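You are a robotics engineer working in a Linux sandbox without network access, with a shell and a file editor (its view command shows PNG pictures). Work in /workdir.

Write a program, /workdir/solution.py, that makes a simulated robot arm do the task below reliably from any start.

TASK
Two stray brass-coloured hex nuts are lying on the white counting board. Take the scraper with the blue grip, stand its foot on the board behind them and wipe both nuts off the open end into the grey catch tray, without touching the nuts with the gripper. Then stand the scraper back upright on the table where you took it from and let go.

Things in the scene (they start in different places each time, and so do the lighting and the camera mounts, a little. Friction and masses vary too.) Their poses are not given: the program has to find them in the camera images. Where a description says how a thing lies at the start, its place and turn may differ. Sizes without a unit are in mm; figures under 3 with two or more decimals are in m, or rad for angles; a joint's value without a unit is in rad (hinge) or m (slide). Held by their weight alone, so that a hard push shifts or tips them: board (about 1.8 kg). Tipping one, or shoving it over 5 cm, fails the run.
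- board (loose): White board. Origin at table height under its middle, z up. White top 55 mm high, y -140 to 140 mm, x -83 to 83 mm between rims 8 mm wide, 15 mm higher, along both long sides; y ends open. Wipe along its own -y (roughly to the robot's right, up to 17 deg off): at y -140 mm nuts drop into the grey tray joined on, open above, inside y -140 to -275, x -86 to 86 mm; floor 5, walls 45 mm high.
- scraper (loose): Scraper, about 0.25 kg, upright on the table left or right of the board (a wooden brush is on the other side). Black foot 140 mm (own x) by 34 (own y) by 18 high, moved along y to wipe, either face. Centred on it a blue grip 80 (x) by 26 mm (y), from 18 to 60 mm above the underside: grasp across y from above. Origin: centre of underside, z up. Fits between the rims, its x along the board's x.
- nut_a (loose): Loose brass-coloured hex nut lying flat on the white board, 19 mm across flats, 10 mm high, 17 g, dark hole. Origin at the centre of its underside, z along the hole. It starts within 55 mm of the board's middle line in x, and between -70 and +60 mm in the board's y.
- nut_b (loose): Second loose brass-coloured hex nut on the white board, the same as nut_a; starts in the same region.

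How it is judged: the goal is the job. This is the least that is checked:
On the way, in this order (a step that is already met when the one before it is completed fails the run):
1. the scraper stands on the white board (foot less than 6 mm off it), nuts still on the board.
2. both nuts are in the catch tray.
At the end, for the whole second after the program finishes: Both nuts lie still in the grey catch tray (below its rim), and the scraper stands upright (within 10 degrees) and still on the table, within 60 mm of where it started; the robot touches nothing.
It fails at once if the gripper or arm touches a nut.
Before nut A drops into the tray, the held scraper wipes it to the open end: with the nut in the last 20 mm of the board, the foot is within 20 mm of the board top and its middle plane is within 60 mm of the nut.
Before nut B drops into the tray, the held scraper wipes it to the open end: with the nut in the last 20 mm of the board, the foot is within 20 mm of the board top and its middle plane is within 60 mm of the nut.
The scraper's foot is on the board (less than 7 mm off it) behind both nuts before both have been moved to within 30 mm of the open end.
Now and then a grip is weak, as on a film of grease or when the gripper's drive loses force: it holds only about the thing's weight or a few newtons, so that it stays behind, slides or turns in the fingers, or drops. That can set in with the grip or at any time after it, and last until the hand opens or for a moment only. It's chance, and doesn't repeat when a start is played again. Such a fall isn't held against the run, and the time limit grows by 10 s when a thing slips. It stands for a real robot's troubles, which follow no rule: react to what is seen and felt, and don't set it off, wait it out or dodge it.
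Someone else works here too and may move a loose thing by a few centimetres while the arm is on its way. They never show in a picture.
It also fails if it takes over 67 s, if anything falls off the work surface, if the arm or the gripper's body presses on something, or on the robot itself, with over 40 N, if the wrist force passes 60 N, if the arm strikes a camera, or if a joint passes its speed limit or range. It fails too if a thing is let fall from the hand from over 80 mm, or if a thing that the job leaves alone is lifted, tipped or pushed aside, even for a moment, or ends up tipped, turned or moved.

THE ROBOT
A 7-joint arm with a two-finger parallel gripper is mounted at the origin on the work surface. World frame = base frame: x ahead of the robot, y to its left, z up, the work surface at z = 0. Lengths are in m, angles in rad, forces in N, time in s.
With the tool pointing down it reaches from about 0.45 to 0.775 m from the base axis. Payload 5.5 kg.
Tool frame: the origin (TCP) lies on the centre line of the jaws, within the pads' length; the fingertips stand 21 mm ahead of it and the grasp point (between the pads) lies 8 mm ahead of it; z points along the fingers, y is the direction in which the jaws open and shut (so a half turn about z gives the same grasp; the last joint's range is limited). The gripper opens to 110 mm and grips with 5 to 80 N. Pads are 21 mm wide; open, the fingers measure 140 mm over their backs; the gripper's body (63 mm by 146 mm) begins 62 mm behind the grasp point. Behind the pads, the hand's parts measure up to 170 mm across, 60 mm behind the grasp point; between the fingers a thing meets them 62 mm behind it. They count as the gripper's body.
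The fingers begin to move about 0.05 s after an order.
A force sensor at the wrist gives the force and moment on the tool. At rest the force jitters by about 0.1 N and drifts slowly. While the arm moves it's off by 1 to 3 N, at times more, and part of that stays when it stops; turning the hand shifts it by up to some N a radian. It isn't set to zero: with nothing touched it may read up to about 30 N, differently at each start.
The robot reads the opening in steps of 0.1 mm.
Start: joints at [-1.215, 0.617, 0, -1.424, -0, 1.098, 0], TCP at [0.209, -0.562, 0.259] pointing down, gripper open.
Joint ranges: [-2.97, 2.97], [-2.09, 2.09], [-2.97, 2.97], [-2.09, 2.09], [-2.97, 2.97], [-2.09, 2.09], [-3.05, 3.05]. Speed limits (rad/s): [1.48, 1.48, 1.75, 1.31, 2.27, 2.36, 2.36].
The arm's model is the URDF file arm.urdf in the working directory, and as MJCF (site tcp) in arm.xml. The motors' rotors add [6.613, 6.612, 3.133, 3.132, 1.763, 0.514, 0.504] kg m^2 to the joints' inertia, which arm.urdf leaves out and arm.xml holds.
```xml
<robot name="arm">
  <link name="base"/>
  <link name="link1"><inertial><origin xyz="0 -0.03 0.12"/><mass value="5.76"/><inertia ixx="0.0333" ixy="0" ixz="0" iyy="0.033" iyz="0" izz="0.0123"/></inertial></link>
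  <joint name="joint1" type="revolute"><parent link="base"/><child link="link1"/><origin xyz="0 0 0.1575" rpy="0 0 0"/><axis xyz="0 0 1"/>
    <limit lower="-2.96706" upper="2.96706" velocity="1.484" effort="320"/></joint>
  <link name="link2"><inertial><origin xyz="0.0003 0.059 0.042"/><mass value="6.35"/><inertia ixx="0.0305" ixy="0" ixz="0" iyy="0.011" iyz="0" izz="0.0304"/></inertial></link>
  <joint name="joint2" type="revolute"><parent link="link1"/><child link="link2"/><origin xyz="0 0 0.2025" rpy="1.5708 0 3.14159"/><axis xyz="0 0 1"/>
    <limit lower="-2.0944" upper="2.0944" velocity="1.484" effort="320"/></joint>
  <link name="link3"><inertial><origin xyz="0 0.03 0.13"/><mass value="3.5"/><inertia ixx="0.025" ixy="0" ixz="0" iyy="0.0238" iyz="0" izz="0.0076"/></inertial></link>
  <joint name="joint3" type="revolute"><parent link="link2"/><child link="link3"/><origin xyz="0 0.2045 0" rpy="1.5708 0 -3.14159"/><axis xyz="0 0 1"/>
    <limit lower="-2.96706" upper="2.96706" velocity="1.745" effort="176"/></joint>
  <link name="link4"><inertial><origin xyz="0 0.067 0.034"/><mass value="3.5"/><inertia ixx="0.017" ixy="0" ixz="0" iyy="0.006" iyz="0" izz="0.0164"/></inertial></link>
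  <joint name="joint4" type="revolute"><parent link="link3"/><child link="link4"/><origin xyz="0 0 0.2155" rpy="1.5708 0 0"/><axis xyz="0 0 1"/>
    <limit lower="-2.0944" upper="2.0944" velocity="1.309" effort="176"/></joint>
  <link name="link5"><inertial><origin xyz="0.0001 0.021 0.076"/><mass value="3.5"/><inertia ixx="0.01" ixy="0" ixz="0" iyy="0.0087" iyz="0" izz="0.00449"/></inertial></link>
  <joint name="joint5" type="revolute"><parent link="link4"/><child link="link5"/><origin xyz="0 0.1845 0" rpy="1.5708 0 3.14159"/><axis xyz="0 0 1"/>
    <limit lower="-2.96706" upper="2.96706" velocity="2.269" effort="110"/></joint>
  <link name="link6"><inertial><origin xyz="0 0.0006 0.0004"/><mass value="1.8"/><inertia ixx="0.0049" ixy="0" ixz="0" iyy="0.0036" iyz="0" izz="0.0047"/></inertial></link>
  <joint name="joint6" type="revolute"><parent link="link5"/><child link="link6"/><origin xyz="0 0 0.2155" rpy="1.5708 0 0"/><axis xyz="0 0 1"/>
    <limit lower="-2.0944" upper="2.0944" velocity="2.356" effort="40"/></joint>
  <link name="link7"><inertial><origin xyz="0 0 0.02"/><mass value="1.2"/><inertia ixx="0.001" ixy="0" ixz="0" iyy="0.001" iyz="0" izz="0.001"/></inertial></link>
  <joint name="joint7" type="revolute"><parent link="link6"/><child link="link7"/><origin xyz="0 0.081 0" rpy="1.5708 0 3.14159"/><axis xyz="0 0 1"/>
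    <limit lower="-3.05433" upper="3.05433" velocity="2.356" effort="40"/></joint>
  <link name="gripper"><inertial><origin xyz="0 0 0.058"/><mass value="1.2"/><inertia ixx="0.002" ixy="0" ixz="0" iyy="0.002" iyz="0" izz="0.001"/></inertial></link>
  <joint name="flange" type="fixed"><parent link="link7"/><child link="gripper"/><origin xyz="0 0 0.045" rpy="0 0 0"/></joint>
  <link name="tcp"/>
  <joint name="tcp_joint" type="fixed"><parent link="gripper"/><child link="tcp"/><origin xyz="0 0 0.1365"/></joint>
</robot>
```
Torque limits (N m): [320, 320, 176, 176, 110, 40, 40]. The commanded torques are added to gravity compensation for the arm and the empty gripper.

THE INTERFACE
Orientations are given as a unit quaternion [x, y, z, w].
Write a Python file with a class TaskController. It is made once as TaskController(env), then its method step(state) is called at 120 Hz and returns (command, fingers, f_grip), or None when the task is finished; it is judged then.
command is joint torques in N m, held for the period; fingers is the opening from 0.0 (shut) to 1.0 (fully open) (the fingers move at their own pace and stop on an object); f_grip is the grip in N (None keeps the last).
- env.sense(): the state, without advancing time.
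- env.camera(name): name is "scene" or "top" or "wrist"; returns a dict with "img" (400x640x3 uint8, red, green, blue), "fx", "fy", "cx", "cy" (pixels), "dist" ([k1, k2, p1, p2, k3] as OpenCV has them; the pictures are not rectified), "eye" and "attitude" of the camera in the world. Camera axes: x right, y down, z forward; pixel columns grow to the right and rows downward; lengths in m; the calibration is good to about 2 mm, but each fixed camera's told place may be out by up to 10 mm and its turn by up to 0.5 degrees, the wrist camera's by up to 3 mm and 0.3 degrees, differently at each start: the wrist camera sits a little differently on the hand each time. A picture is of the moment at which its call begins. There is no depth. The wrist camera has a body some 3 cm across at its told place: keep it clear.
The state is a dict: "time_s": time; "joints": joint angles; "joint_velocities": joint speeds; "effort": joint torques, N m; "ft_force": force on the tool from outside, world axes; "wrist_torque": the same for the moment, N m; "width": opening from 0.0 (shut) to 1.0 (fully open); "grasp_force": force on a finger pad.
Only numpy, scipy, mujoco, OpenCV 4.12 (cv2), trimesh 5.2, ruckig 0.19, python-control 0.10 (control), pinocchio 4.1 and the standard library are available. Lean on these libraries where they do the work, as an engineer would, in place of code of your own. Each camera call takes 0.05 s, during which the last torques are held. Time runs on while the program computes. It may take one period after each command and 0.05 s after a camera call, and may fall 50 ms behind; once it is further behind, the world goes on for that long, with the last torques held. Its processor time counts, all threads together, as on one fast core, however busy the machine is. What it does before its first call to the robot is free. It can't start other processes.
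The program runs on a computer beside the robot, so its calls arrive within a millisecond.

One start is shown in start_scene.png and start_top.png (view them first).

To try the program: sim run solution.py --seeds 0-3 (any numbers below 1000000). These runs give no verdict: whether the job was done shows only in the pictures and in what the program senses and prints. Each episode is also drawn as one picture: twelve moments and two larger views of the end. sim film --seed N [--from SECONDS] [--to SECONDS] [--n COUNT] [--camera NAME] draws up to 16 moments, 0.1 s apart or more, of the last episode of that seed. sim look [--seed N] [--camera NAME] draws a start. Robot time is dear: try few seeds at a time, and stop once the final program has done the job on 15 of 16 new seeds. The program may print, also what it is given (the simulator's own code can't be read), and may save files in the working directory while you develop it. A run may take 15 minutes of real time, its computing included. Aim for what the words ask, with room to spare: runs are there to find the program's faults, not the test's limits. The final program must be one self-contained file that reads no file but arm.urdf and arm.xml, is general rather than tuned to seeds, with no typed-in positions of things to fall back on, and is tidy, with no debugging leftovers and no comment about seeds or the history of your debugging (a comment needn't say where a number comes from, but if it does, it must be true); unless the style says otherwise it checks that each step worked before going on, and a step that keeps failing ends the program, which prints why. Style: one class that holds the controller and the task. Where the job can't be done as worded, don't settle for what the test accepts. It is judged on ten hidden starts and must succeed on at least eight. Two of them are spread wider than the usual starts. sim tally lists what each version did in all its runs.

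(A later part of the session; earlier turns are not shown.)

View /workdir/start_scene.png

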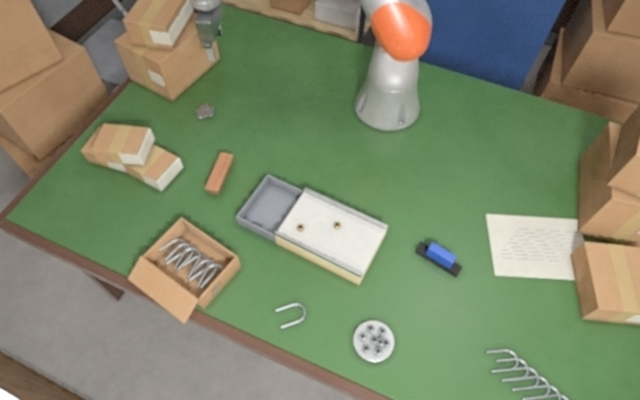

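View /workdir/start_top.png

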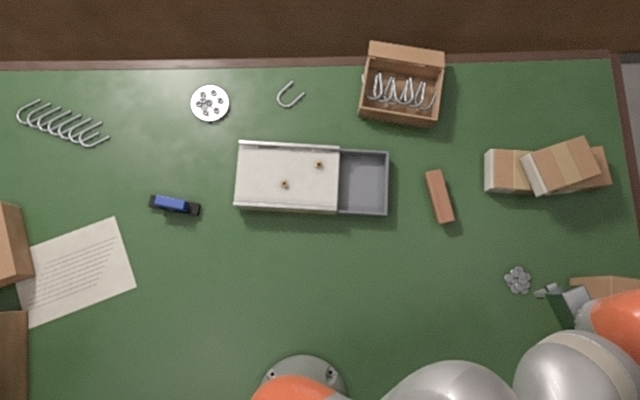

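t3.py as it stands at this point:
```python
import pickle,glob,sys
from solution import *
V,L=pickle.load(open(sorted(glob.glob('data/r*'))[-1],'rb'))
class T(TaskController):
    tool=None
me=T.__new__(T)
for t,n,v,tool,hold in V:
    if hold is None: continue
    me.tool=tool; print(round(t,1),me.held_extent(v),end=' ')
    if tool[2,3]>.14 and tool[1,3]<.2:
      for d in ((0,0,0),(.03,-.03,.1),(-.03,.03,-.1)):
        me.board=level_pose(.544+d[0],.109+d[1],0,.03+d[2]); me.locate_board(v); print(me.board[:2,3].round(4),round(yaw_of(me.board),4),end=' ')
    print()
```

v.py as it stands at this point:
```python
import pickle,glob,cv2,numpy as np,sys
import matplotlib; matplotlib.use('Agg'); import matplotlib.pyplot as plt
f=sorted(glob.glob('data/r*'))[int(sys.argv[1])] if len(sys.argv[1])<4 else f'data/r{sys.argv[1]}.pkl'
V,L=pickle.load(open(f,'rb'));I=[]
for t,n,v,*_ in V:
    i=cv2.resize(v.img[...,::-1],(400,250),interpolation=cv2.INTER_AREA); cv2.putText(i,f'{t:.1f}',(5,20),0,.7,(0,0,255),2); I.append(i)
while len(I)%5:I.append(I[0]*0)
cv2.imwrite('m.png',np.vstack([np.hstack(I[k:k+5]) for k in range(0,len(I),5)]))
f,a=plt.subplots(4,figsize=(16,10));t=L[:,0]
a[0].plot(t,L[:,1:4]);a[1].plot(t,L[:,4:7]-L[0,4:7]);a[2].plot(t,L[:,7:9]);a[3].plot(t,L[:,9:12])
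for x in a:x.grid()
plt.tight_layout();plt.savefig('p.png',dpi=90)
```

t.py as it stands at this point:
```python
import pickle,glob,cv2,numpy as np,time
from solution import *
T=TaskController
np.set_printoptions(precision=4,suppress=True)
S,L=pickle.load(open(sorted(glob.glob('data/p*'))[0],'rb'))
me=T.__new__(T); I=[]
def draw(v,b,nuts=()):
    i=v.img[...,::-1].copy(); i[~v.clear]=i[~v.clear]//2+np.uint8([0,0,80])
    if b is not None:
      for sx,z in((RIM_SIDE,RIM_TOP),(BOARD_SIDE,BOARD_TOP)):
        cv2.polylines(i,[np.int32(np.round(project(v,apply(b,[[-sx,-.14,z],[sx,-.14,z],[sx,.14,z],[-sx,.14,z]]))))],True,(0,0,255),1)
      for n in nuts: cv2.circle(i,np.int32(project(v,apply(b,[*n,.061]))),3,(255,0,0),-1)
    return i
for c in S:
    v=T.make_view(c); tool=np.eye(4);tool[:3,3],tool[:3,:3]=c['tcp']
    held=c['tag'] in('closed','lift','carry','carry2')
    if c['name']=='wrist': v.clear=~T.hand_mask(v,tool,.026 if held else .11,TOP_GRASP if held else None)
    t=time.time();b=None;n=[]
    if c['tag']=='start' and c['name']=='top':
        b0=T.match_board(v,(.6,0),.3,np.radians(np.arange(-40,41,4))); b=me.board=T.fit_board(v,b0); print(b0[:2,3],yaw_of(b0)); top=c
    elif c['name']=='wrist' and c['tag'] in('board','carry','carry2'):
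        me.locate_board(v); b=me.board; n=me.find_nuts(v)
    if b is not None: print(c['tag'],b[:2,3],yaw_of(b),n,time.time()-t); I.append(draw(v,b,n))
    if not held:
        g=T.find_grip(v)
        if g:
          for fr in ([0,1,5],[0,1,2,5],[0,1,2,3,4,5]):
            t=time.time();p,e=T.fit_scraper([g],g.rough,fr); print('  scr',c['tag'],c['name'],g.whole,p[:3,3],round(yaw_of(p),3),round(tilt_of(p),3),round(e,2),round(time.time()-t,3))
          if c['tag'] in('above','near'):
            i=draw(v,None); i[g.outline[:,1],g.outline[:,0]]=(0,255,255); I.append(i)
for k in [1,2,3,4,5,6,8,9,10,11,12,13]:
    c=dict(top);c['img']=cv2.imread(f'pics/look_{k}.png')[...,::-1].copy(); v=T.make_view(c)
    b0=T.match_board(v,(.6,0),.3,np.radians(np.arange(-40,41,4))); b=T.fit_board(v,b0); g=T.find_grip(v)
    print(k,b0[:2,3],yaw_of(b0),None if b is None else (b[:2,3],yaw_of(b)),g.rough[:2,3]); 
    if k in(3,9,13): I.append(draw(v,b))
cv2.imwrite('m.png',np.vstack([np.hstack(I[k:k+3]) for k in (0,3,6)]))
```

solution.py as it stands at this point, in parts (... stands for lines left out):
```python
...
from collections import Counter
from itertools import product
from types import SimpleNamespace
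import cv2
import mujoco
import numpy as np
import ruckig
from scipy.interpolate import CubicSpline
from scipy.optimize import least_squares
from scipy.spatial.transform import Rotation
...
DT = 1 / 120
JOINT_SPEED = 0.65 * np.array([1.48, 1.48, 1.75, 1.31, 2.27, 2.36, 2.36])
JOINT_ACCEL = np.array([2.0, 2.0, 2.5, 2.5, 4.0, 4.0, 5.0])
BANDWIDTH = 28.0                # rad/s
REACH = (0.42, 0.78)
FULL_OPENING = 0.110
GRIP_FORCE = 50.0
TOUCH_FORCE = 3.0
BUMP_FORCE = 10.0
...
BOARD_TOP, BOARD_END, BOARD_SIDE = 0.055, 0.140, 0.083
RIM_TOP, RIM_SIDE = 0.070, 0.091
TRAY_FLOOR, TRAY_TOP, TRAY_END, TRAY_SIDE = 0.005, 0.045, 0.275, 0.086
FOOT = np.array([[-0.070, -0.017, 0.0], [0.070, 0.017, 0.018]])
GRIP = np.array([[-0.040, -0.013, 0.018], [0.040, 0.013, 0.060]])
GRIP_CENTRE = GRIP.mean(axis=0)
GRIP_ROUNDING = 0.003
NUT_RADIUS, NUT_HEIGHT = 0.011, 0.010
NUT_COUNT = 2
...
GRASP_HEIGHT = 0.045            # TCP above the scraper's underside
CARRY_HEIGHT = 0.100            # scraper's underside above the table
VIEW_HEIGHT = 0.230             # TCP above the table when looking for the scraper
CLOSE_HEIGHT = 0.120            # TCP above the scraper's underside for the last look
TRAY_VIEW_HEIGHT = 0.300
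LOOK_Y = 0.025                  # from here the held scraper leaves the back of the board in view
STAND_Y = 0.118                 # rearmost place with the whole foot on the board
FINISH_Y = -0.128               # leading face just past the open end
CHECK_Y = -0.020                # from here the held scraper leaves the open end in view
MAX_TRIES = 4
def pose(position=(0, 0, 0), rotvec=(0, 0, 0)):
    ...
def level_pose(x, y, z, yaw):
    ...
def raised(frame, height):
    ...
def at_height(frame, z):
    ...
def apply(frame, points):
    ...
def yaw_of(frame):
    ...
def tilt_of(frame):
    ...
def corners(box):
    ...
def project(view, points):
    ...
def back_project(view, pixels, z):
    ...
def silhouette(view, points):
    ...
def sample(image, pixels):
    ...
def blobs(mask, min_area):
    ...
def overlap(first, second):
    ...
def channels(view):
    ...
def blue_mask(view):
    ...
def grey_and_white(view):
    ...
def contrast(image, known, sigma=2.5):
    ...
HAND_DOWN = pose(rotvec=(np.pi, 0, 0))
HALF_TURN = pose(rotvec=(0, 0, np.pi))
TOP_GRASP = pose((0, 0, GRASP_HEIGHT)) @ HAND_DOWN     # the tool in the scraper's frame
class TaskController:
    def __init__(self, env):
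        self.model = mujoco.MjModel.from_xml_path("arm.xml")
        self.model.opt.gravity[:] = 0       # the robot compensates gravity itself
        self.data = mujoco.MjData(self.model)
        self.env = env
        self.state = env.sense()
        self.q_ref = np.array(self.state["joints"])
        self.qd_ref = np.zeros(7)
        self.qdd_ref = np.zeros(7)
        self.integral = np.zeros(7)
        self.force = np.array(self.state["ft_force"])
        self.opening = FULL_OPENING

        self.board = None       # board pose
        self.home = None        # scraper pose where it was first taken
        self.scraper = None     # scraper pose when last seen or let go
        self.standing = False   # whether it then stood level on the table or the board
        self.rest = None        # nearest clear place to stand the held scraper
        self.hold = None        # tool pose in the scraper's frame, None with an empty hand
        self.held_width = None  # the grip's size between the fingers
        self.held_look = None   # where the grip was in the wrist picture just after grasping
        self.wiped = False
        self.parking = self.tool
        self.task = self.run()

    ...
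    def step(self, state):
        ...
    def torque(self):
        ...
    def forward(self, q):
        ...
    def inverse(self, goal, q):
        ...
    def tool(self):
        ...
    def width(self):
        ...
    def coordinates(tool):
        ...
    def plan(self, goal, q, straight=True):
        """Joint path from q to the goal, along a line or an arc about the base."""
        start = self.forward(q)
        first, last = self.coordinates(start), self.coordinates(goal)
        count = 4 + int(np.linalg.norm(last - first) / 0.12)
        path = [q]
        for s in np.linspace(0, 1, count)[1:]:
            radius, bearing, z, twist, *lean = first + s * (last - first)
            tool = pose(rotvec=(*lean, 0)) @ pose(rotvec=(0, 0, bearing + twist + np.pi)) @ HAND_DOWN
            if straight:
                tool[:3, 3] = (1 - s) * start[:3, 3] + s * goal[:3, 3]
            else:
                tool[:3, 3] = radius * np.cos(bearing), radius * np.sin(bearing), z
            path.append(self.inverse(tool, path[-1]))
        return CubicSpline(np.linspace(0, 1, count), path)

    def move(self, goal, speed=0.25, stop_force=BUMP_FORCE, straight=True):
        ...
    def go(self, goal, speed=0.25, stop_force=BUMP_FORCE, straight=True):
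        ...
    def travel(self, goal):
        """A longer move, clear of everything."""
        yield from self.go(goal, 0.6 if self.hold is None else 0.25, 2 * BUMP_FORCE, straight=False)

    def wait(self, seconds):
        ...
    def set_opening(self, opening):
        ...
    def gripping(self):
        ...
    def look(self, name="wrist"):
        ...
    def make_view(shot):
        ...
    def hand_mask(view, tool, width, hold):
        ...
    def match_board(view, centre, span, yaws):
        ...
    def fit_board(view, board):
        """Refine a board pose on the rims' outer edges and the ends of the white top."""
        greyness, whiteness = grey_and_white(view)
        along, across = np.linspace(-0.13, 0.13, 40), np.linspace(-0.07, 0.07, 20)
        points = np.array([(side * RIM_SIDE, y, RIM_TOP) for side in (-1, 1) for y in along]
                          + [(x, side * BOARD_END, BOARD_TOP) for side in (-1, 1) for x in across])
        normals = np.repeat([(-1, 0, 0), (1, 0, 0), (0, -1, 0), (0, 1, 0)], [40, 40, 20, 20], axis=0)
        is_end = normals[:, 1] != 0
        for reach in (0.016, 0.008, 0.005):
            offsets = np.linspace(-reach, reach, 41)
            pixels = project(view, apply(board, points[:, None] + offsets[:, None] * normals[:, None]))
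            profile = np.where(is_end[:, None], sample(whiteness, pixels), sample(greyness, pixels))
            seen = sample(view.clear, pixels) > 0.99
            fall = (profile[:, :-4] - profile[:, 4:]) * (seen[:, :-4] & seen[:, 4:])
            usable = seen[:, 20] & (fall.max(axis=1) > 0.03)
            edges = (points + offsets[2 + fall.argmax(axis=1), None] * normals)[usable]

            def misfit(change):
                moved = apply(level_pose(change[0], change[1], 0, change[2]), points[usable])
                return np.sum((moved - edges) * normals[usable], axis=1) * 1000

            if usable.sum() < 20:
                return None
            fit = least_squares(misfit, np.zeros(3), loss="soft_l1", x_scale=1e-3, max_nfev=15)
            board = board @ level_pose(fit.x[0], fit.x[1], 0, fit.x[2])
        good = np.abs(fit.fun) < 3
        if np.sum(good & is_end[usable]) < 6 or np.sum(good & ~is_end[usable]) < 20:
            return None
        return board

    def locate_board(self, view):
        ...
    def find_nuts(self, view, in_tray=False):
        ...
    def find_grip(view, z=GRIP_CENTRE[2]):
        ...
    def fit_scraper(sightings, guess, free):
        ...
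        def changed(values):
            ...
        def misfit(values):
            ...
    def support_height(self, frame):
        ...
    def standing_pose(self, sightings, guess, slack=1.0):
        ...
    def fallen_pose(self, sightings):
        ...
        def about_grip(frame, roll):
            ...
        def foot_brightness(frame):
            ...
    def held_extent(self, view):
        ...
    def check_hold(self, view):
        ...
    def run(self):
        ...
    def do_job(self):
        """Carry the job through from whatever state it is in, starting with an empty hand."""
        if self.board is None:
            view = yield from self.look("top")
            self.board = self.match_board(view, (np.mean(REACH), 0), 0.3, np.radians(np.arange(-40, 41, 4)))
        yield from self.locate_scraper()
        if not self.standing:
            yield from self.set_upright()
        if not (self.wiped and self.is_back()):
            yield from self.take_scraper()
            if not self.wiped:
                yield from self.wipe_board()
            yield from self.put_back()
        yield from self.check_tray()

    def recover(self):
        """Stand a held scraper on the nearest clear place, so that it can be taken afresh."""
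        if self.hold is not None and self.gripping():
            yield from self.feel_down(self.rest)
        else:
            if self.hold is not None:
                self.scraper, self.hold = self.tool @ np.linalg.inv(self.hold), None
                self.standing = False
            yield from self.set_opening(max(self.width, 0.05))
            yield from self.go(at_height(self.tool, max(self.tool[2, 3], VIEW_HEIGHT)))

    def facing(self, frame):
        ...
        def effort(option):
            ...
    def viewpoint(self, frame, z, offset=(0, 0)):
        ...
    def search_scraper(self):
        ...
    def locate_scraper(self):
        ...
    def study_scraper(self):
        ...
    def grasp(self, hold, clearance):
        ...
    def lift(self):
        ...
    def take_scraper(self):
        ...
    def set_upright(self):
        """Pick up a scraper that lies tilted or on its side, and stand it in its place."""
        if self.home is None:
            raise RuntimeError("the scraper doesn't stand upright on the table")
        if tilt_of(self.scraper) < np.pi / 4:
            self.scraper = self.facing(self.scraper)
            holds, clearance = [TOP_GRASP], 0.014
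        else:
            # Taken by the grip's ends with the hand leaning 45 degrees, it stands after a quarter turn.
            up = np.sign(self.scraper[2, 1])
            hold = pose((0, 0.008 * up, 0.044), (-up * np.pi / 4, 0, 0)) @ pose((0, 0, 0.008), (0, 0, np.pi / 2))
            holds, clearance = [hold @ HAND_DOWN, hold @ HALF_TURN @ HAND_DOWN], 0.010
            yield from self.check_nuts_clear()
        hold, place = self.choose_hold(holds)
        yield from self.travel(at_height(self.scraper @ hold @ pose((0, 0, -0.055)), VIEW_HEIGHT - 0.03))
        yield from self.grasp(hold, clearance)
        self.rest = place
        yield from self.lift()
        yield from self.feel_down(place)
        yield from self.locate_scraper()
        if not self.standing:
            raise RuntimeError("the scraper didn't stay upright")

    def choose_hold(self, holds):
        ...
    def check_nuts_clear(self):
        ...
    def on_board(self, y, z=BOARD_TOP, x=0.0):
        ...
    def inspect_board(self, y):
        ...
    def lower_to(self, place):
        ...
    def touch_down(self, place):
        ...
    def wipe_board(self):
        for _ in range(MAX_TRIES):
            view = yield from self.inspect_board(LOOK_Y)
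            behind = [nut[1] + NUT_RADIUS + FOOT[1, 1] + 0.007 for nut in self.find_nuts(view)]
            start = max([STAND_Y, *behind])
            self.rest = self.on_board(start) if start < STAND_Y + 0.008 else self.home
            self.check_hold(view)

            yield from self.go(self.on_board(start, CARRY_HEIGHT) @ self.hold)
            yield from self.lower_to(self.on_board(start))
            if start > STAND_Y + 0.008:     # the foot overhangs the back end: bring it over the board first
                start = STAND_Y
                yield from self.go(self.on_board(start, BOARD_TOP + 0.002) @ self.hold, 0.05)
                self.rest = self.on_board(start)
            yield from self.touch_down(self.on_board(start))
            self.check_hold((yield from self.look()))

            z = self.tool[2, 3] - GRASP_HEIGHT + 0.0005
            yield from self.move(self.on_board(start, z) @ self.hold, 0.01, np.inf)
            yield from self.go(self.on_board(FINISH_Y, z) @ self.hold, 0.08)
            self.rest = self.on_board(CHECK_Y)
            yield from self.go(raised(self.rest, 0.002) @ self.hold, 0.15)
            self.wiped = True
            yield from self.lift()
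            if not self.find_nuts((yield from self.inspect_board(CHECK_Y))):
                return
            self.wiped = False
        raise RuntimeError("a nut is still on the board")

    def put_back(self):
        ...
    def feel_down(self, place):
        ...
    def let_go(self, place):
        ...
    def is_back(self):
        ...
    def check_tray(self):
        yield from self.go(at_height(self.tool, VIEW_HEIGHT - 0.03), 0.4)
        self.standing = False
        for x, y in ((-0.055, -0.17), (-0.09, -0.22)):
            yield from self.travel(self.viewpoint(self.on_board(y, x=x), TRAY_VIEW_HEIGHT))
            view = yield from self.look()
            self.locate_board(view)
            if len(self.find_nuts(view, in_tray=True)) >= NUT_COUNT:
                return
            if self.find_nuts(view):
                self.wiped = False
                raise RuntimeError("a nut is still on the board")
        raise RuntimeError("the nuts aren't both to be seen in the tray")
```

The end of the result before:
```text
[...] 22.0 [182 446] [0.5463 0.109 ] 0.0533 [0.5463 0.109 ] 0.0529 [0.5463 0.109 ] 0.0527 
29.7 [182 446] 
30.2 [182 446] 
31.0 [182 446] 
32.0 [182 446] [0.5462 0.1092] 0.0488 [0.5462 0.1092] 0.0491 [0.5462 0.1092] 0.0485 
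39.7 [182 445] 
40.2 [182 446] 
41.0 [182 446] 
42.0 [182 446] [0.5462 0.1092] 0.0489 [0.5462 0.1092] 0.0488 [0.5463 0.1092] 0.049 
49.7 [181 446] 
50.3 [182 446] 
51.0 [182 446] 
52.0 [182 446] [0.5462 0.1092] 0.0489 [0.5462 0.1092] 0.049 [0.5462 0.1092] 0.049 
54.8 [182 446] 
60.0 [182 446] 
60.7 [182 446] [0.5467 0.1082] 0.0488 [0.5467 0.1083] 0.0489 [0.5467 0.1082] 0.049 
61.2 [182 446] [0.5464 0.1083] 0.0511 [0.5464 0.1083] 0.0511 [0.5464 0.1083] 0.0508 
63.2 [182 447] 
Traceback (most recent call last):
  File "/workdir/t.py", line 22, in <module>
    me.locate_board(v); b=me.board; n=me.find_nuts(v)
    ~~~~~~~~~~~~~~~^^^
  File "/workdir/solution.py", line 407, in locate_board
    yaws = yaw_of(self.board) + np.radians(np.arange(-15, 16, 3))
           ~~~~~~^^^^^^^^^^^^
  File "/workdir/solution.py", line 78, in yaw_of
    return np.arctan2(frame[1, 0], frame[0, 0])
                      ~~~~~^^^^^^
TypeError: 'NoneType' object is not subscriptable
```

```bash
cd /workdir; sed -i 's/offsets = np.linspace(-reach, reach, 41)/offsets = np.arange(-reach, reach + 1e-4, 0.0005)/; s/usable = seen\[:, 20\] \& (fall.max(axis=1) > 0.03)/usable = seen[:, len(offsets) \/\/ 2] \& (fall.max(axis=1) > 0.025)/' solution.py
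sed -i 's/b=me.board=T.fit_board(v,b0); print/b=me.board=b0; print/' t.py; python t3.py | grep 0.5; OMP_NUM_THREADS=1 python t.py | grep -E '^(board|carry)'; rm data/r*; cat solution.py wrap.txt > dev.py; sim run dev.py --seeds 2-5
```

```text
9.7 [182 446] [0.5464 0.109 ] 0.0533 [0.5464 0.1089] 0.0536 [0.5464 0.1089] 0.0535 
22.0 [182 446] [0.5464 0.1089] 0.0532 [0.5464 0.1089] 0.0534 [0.5464 0.109 ] 0.0531 
32.0 [182 446] [0.5463 0.1093] 0.0473 [0.5463 0.1093] 0.047 [0.5463 0.1093] 0.0469 
42.0 [182 446] [0.5464 0.1093] 0.0477 [0.5463 0.1093] 0.0474 [0.5464 0.1092] 0.0468 
52.0 [182 446] [0.5463 0.1093] 0.0481 [0.5463 0.1093] 0.0474 [0.5463 0.1092] 0.047 
60.7 [182 446] [0.5468 0.1083] 0.0486 [0.5468 0.1083] 0.0486 [0.5468 0.1082] 0.0482 
61.2 [182 446] [0.5466 0.1083] 0.0497 [0.5466 0.1083] 0.0497 [0.5465 0.1083] 0.0495 
board [0.5246 0.1444] -0.24620571544693812 [array([-0.041 ,  0.0186]), array([0.001 , 0.1168])] 0.1120612621307373
carry [0.5246 0.1449] -0.2466393020270677 [array([-0.0414,  0.0186]), array([0.0005, 0.1168])] 0.07424330711364746
carry2 [0.5243 0.1446] -0.2461527586991569 [array([-0.0408,  0.0187]), array([0.001 , 0.1173])] 0.06670880317687988
seed 2: ran (29.47 s)
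  peaks (forces smoothed over 0.04 s; joint_speed as a share of its limit): {'wrist_N': 5.08, 'joint_speed': 0.64}
  printed:
    
    1.8 scr n1 [ 0.5719 -0.3206  0.0064] yaw 2.337 tilt 0.071 e 0.27; 
    2.8 scr n1 [ 0.5737 -0.3221  0.0019] yaw 2.344 tilt 0.010 e 0.43; ov 0.934; 
    9.6 board [0.5247 0.1452] -0.244 nuts [[0.0, 0.117]] tray []; touch -0.2; 
    19.7 board [0.5244 0.1448] -0.245 nuts [] tray [[-0.041, -0.202], [-0.003, -0.191]]; touch -0.2; 
    25.9 scr n1 [ 0.5737 -0.3223  0.0027] yaw 2.340 tilt 0.013 e 0.42; 
    28.2 board [0.5241 0.1446] -0.246 nuts [] tray [[-0.039, -0.198], [-0.002, -0.191]]; Done: both nuts are in the tray and the scraper is back in its place.
    log 18131_0060
seed 3: ran (28.58 s)
  peaks (forces smoothed over 0.04 s; joint_speed as a share of its limit): {'wrist_N': 5.47, 'joint_speed': 0.64}
  printed:
    
    3.0 scr n1 [0.5771 0.4235 0.0082] yaw 1.663 tilt 0.108 e 0.36; 
    3.9 scr n1 [0.5778 0.4282 0.0021] yaw 1.666 tilt 0.025 e 0.38; ov 0.960; 
    10.0 board [0.5463 0.1088] 0.054 nuts [[-0.05, 0.07], [0.015, -0.036]] tray []; touch -0.2; 
    19.1 board [0.5464 0.1083] 0.054 nuts [] tray [[-0.063, -0.219]]; touch -0.1; 
    24.8 scr n1 [0.5778 0.4283 0.0023] yaw 1.664 tilt 0.023 e 0.28; 
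    27.3 board [0.5447 0.1088] 0.048 nuts [] tray [[-0.059, -0.226], [0.015, -0.224]]; Done: both nuts are in the tray and the scraper is back in its place.
    log 18131_0735
seed 4: ran (28.42 s)
  peaks (forces smoothed over 0.04 s; joint_speed as a share of its limit): {'wrist_N': 5.81, 'joint_speed': 0.65}
  printed:
    
    2.9 scr n1 [0.4672 0.3271 0.0046] yaw 1.156 tilt 0.008 e 0.43; 
    3.8 scr n1 [0.4673 0.327  0.0008] yaw 1.158 tilt 0.003 e 0.31; ov 0.943; 
    10.0 board [0.5608 0.0025] -0.247 nuts [[-0.021, -0.058]] tray []; touch -0.1; 
    19.1 board [0.5606 0.003 ] -0.247 nuts [] tray [[-0.027, -0.212]]; touch -0.1; 
    24.8 scr n1 [0.467  0.327  0.0008] yaw 1.152 tilt 0.011 e 0.40; 
    27.1 board [0.5595 0.0031] -0.246 nuts [] tray [[-0.026, -0.208], [0.047, -0.215]]; Done: both nuts are in the tray and the scraper is back in its place.
    log 18131_1825
seed 5: ran (29.58 s)
  peaks (forces smoothed over 0.04 s; joint_speed as a share of its limit): {'wrist_N': 5.67, 'joint_speed': 0.56}
  printed:
    
    1.5 scr n1 [ 0.4345 -0.4994  0.0076] yaw 2.929 tilt 0.028 e 0.33; 
    2.4 scr n1 [ 0.436  -0.5003  0.003 ] yaw 2.930 tilt 0.011 e 0.31; ov 0.933; 
    9.9 board [0.471  0.1353] -0.13 nuts [[-0.007, 0.089]] tray []; touch -0.2; 
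    19.1 board [0.471  0.1353] -0.129 nuts [] tray [[-0.037, -0.205], [-0.006, -0.201]]; touch -0.1; 
    25.9 scr n1 [ 0.4354 -0.5005  0.0028] yaw 2.925 tilt 0.007 e 0.36; 
    28.3 board [0.4712 0.1351] -0.129 nuts [] tray [[-0.037, -0.202], [-0.006, -0.199]]; Done: both nuts are in the tray and the scraper is back in its place.
    log 18131_0362
seed 2 drawn, picture: /workdir/pics/film_7_2.png
seed 3 drawn, picture: /workdir/pics/film_7_3.png
seed 4 drawn, picture: /workdir/pics/film_7_4.png
seed 5 drawn, picture: /workdir/pics/film_7_5.png
4 run
```

```bash
cd /workdir; python v.py 18131_0060
```

View /workdir/m.png

View /workdir/p.png

View /workdir/pics/film_7_5.png

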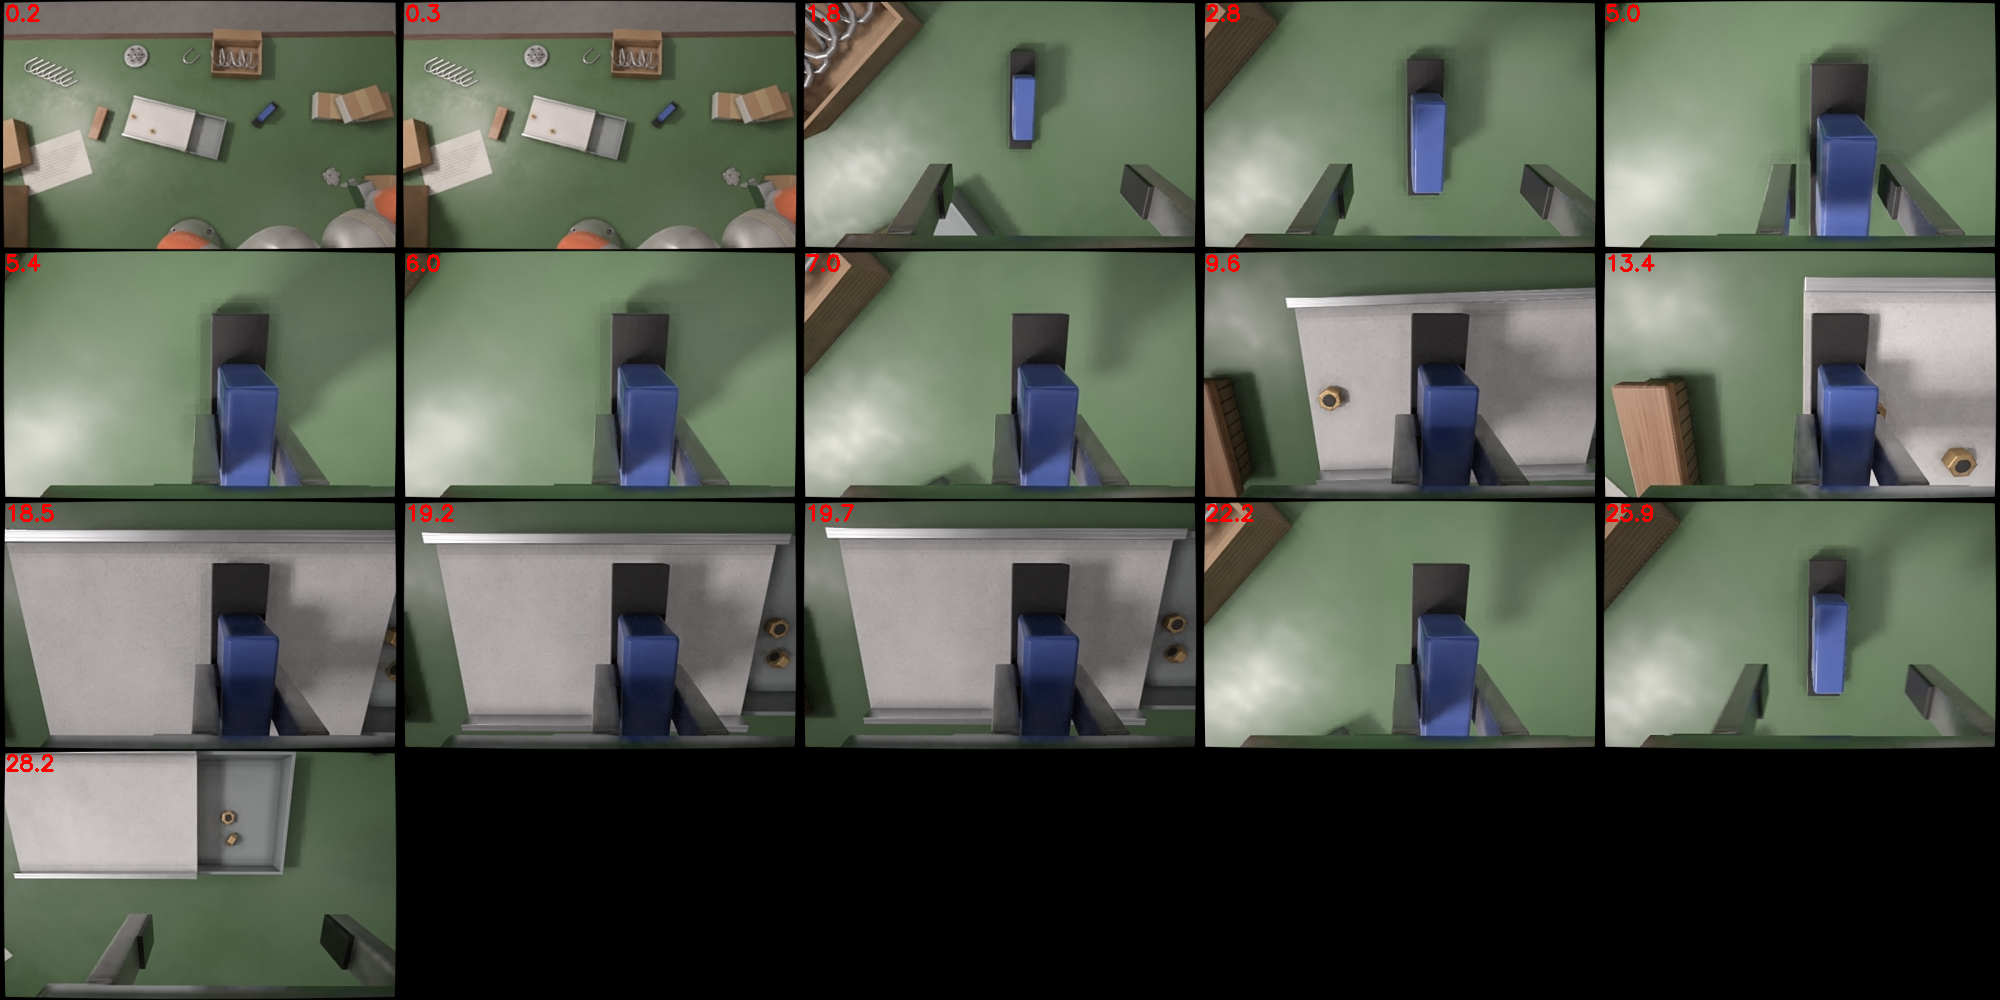

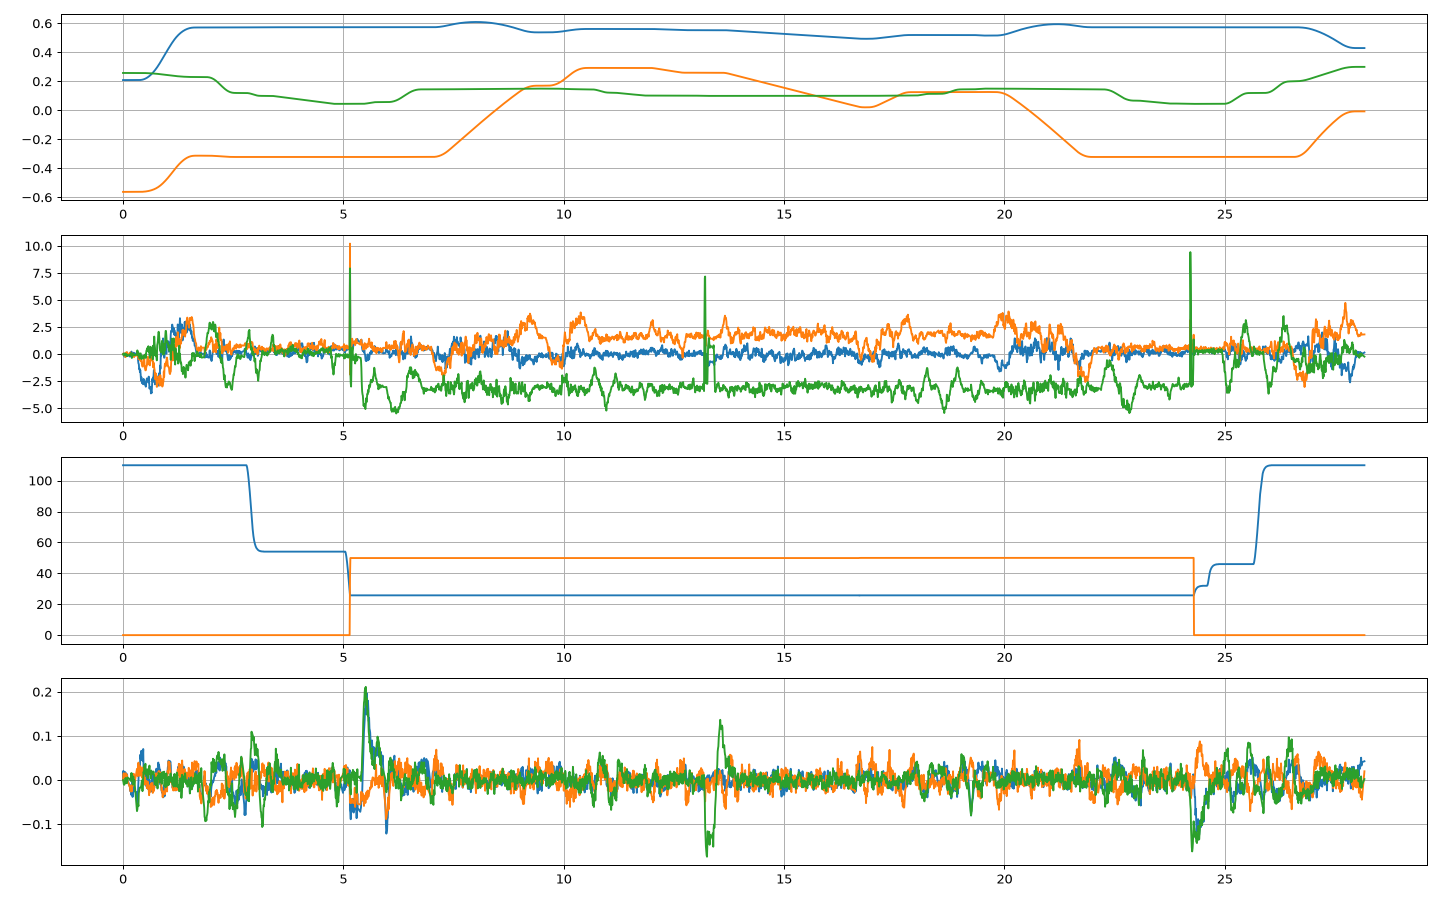

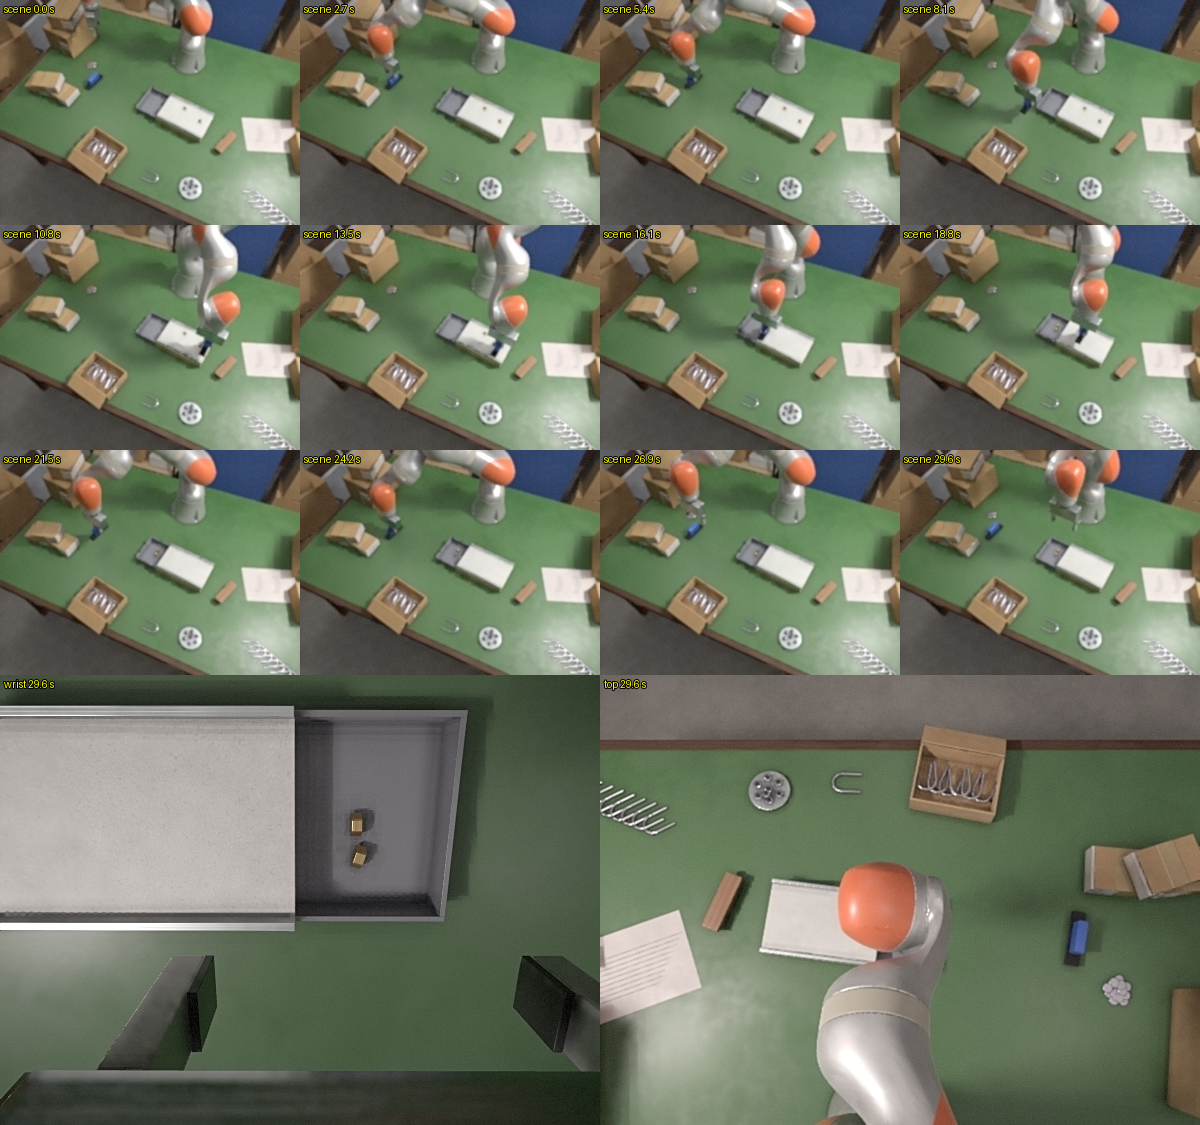

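```bash
cd /workdir; python - <<'E'
s=open('solution.py').read()
s=s.replace('''        """A longer move, clear of everything."""
        yield from self.go(goal, 0.6 if self.hold is None else 0.25, 2 * BUMP_FORCE, straight=False)
''','''        """A longer move, clear of everything. The low-hanging scraper takes the short way."""
        loaded = self.hold is not None
        yield from self.go(goal, 0.25 if loaded else 0.6, 2 * BUMP_FORCE, straight=loaded)
''')
s=s.replace('''                tool[:3, 3] = (1 - s) * start[:3, 3] + s * goal[:3, 3]
            else:
                tool[:3, 3] = radius * np.cos(bearing), radius * np.sin(bearing), z
''','''                x, y = (1 - s) * start[:2, 3] + s * goal[:2, 3]
                radius, bearing = max(np.hypot(x, y), min(REACH[0], radius)), np.arctan2(y, x)
            tool[:3, 3] = radius * np.cos(bearing), radius * np.sin(bearing), z
''')
a=s.index("        yield from self.locate_scraper()\n        if not self.standing:\n            yield from self.set_upright");b=s.index("    def recover")
s=s[:a]+'''        if not self.returned:
            yield from self.locate_scraper()
            if not self.standing:
                yield from self.set_upright()
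            if not (self.wiped and self.is_back()):
                yield from self.take_scraper()
                if not self.wiped:
                    yield from self.wipe_board()
                yield from self.put_back()
            self.returned = True
        yield from self.check_tray()

'''+s[b:]
s=s.replace("""        self.wiped = False
        self.parking""","""        self.wiped = False
        self.returned = False
        self.parking""")
s=s.replace("""        yield from self.go(at_height(self.tool, VIEW_HEIGHT - 0.03), 0.4)
        self.standing = False
""","""        yield from self.go(at_height(self.tool, max(self.tool[2, 3], VIEW_HEIGHT - 0.03)), 0.4)
""")
s=s.replace("""                self.wiped = False
                raise""","""                self.wiped = self.returned = self.standing = False
                raise""")
open('solution.py','w').write(s)
E
cat > faults.txt <<'E'

_B2=TaskController
class TaskController(_B2):
    t0=None; tipped=False
    def hook(s,r):
        t=s.state['time_s']
        if s.t0 is None and s.hold is not None and s.board is not None and np.abs(s.qd_ref).max()>.05:
            y=apply(np.linalg.inv(s.board),s.tool[:3,3])[1]
            if s.tool[2,3]>.14 and eval(COND): s.t0=t; print(f'\nINJECT {t:.1f}')
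        if s.t0 is not None and t<s.t0+DUR: return r[0],.29,r[2]
        return r
    def lift(s):
        yield from super().lift()
        if TIP and not s.tipped:
            s.tipped=True
            yield from s.go(raised(s.scraper,.03)@pose((0,0,0),(TIP,0,0))@s.hold)
            s.opening=.09; yield from s.wait(.6); raise RuntimeError('tipped by test')
E
mk(){ (cat solution.py wrap.txt; echo "COND='$2';DUR=$3;TIP=$4"; cat faults.txt) > $1; }
mk fa.py "abs(y)<.06" .4 0; mk fb.py "s.wiped and y<-.17" .4 0; mk fc.py False 0 0.75; 
sim run fa.py --seeds 6; sim run fb.py --seeds 9; sim run fc.py --seeds 1
```

```text
seed 6: ran (29.29 s)
  peaks (forces smoothed over 0.04 s; joint_speed as a share of its limit): {'wrist_N': 5.15, 'joint_speed': 0.53}
  printed:
    
    1.6 scr n1 [ 0.3832 -0.3381  0.009 ] yaw 3.094 tilt 0.047 e 0.48; 
    2.5 scr n1 [ 0.3847 -0.3391  0.0044] yaw 3.095 tilt 0.010 e 0.33; ov 0.950; 
    INJECT 8.5
    9.1 s: the scraper slipped out of the hand; trying again.
    
    10.8 scr n1 [ 0.5894 -0.0027  0.0662] yaw -0.012 tilt 0.161 e 0.53; 
    13.5 scr n3 [0.5885 0.0013 0.0679] yaw -0.011 tilt 0.156 e 3.87; 
    13.5 scr n3 [0.5885 0.0013 0.0679] yaw -0.011 tilt 0.156 e 3.87; 
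    13.5 scr n3 [0.5885 0.0013 0.0679] yaw -0.011 tilt 0.156 e 3.87; 
    13.5 scr n3 [0.5951 0.042  0.1016] yaw -0.027 tilt 1.612 e 9.13; 
    13.5 scr n3 [0.6001 0.0059 0.1449] yaw -0.010 tilt 2.967 e 4.13; 13.5 s: can't make out how the scraper lies; trying again.
    
    14.6 scr n1 [0.5947 0.0017 0.0709] yaw -0.001 tilt 0.055 e 0.37; 
    15.4 scr n1 [0.5899 0.0027 0.0673] yaw -0.007 tilt 0.118 e 0.39; 
    18.2 scr n3 [5.889e-01 2.000e-04 6.780e-02] yaw 3.132 tilt 0.153 e 3.87; 
    18.2 scr n3 [5.889e-01 2.000e-04 6.780e-02] yaw 3.132 tilt 0.153 e 3.87; 
    18.2 scr n3 [ 0.589  -0.0023  0.068 ] yaw 3.133 tilt 0.178 e 4.11; 
    18.2 scr n3 [ 0.5928 -0.0361  0.0995] yaw 3.118 tilt 1.559 e 9.15; 
    18.2 scr n3 [0.5998 0.0051 0.1449] yaw 3.132 tilt 2.988 e 3.87; 18.2 s: can't make out how the scraper lies; trying again.
    
    19.4 scr n1 [ 5.968e-01 -4.000e-04  7.080e-02] yaw 0.005 tilt 0.079 e 0.39; 
    20.2 scr n1 [0.5897 0.0026 0.0672] yaw -0.006 tilt 0.125 e 0.59; 
    22.9 scr n3 [5.888e-01 2.000e-04 6.780e-02] yaw 3.130 tilt 0.156 e 3.90; 
    22.9 scr n3 [5.888e-01 2.000e-04 6.780e-02] yaw 3.130 tilt 0.156 e 3.90; 
    22.9 scr n3 [ 0.589 -0.002  0.068] yaw 3.131 tilt 0.174 e 4.11; 
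    22.9 scr n3 [ 0.5926 -0.0361  0.0993] yaw 3.113 tilt 1.553 e 9.17; 
    22.9 scr n3 [0.5999 0.0051 0.1449] yaw 3.130 tilt 2.985 e 3.90; 22.9 s: can't make out how the scraper lies; trying again.
    
    24.1 scr n1 [0.5966 0.     0.0716] yaw 0.009 tilt 0.072 e 0.34; 
    24.9 scr n1 [0.5895 0.0024 0.0671] yaw -0.007 tilt 0.129 e 0.52; 
    27.7 scr n3 [5.888e-01 4.000e-04 6.770e-02] yaw -0.008 tilt 0.155 e 3.82; 
    27.7 scr n3 [5.888e-01 4.000e-04 6.770e-02] yaw -0.008 tilt 0.155 e 3.82; 
    27.7 scr n3 [5.888e-01 4.000e-04 6.770e-02] yaw -0.008 tilt 0.155 e 3.82; 
    27.7 scr n3 [0.5949 0.0419 0.1006] yaw -0.024 tilt 1.592 e 9.11; 
    27.7 scr n3 [0.6    0.0066 0.1448] yaw -0.006 tilt 2.951 e 4.18; Giving up after 4 tries: can't make out how the scraper lies.
    log 18236_0820
seed 6 drawn, picture: /workdir/pics/film_8_6.png
1 run
seed 9: ran (51.54 s)
  peaks (forces smoothed over 0.04 s; joint_speed as a share of its limit): {'wrist_N': 22.98, 'joint_speed': 0.5}
  printed:
    
    1.4 scr n1 [ 0.3765 -0.4591  0.0059] yaw 2.640 tilt 0.048 e 0.33; 
    2.4 scr n1 [ 0.3772 -0.4593  0.0026] yaw 2.644 tilt 0.023 e 0.44; ov 0.917; 
    9.3 board [0.494  0.0277] 0.17 nuts [[-0.003, 0.061]] tray []; 9.3 s: the scraper moved in the fingers; trying again.
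    
    14.6 scr n1 [0.4697 0.1416 0.0531] yaw 0.154 tilt 0.077 e 0.57; 
    17.4 scr n3 [0.4751 0.1455 0.0573] yaw 0.171 tilt 0.040 e 2.00; ov 0.762; 
    22.9 board [0.4938 0.0275] 0.169 nuts [[-0.005, 0.059]] tray []; 22.9 s: the scraper moved in the fingers; trying again.
    
    28.2 scr n1 [0.4678 0.1401 0.0524] yaw 0.149 tilt 0.092 e 0.45; 
    31.0 scr n3 [0.474  0.1453 0.0574] yaw 0.167 tilt 0.040 e 2.10; ov 0.765; 
    36.4 board [0.4938 0.0278] 0.168 nuts [[-0.005, 0.059]] tray []; 36.4 s: the scraper moved in the fingers; trying again.
    
    41.7 scr n1 [0.468  0.1404 0.0526] yaw 0.148 tilt 0.092 e 0.46; 
    44.5 scr n3 [0.4736 0.1457 0.0575] yaw 0.166 tilt 0.044 e 2.03; ov 0.767; 
    49.9 board [0.4937 0.0277] 0.168 nuts [[-0.006, 0.059]] tray []; Giving up after 4 tries: the scraper moved in the fingers.
    log 18321_0814
seed 9 drawn, picture: /workdir/pics/film_9_9.png
1 run
seed 1: ran (53.44 s)
  peaks (forces smoothed over 0.04 s; joint_speed as a share of its limit): {'wrist_N': 24.89, 'joint_speed': 0.65}
  printed:
    
    3.1 scr n1 [0.5276 0.4719 0.008 ] yaw 1.169 tilt 0.058 e 0.35; 
    4.0 scr n1 [0.528  0.474  0.0039] yaw 1.171 tilt 0.008 e 0.29; ov 0.946; 10.0 s: tipped by test; trying again.
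    
    17.1 scr n1 [0.5299 0.4817 0.0041] yaw 1.060 tilt 0.028 e 0.53; ov 0.948; 
    23.9 board [ 0.5148 -0.0052] 0.271 nuts [[-0.035, 0.078], [0.035, -0.082]] tray []; 23.9 s: the scraper moved in the fingers; trying again.
    
    29.2 scr n1 [0.4817 0.1096 0.0563] yaw 0.263 tilt 0.033 e 0.53; ov 0.917; 
    34.2 board [ 0.515  -0.0053] 0.273 nuts [[-0.035, 0.074], [0.034, -0.083]] tray []; touch -0.1; 
    43.4 board [ 0.5149 -0.0056] 0.275 nuts [] tray [[-0.04, -0.211]]; touch -0.0; 
    49.6 scr n1 [0.5266 0.4753 0.004 ] yaw 1.159 tilt 0.020 e 0.39; 
    52.1 board [ 0.5135 -0.0055] 0.271 nuts [] tray [[-0.038, -0.214], [0.033, -0.219]]; Done: both nuts are in the tray and the scraper is back in its place.
    log 18452_0235
seed 1 drawn, picture: /workdir/pics/film_10_1.png
1 run
```

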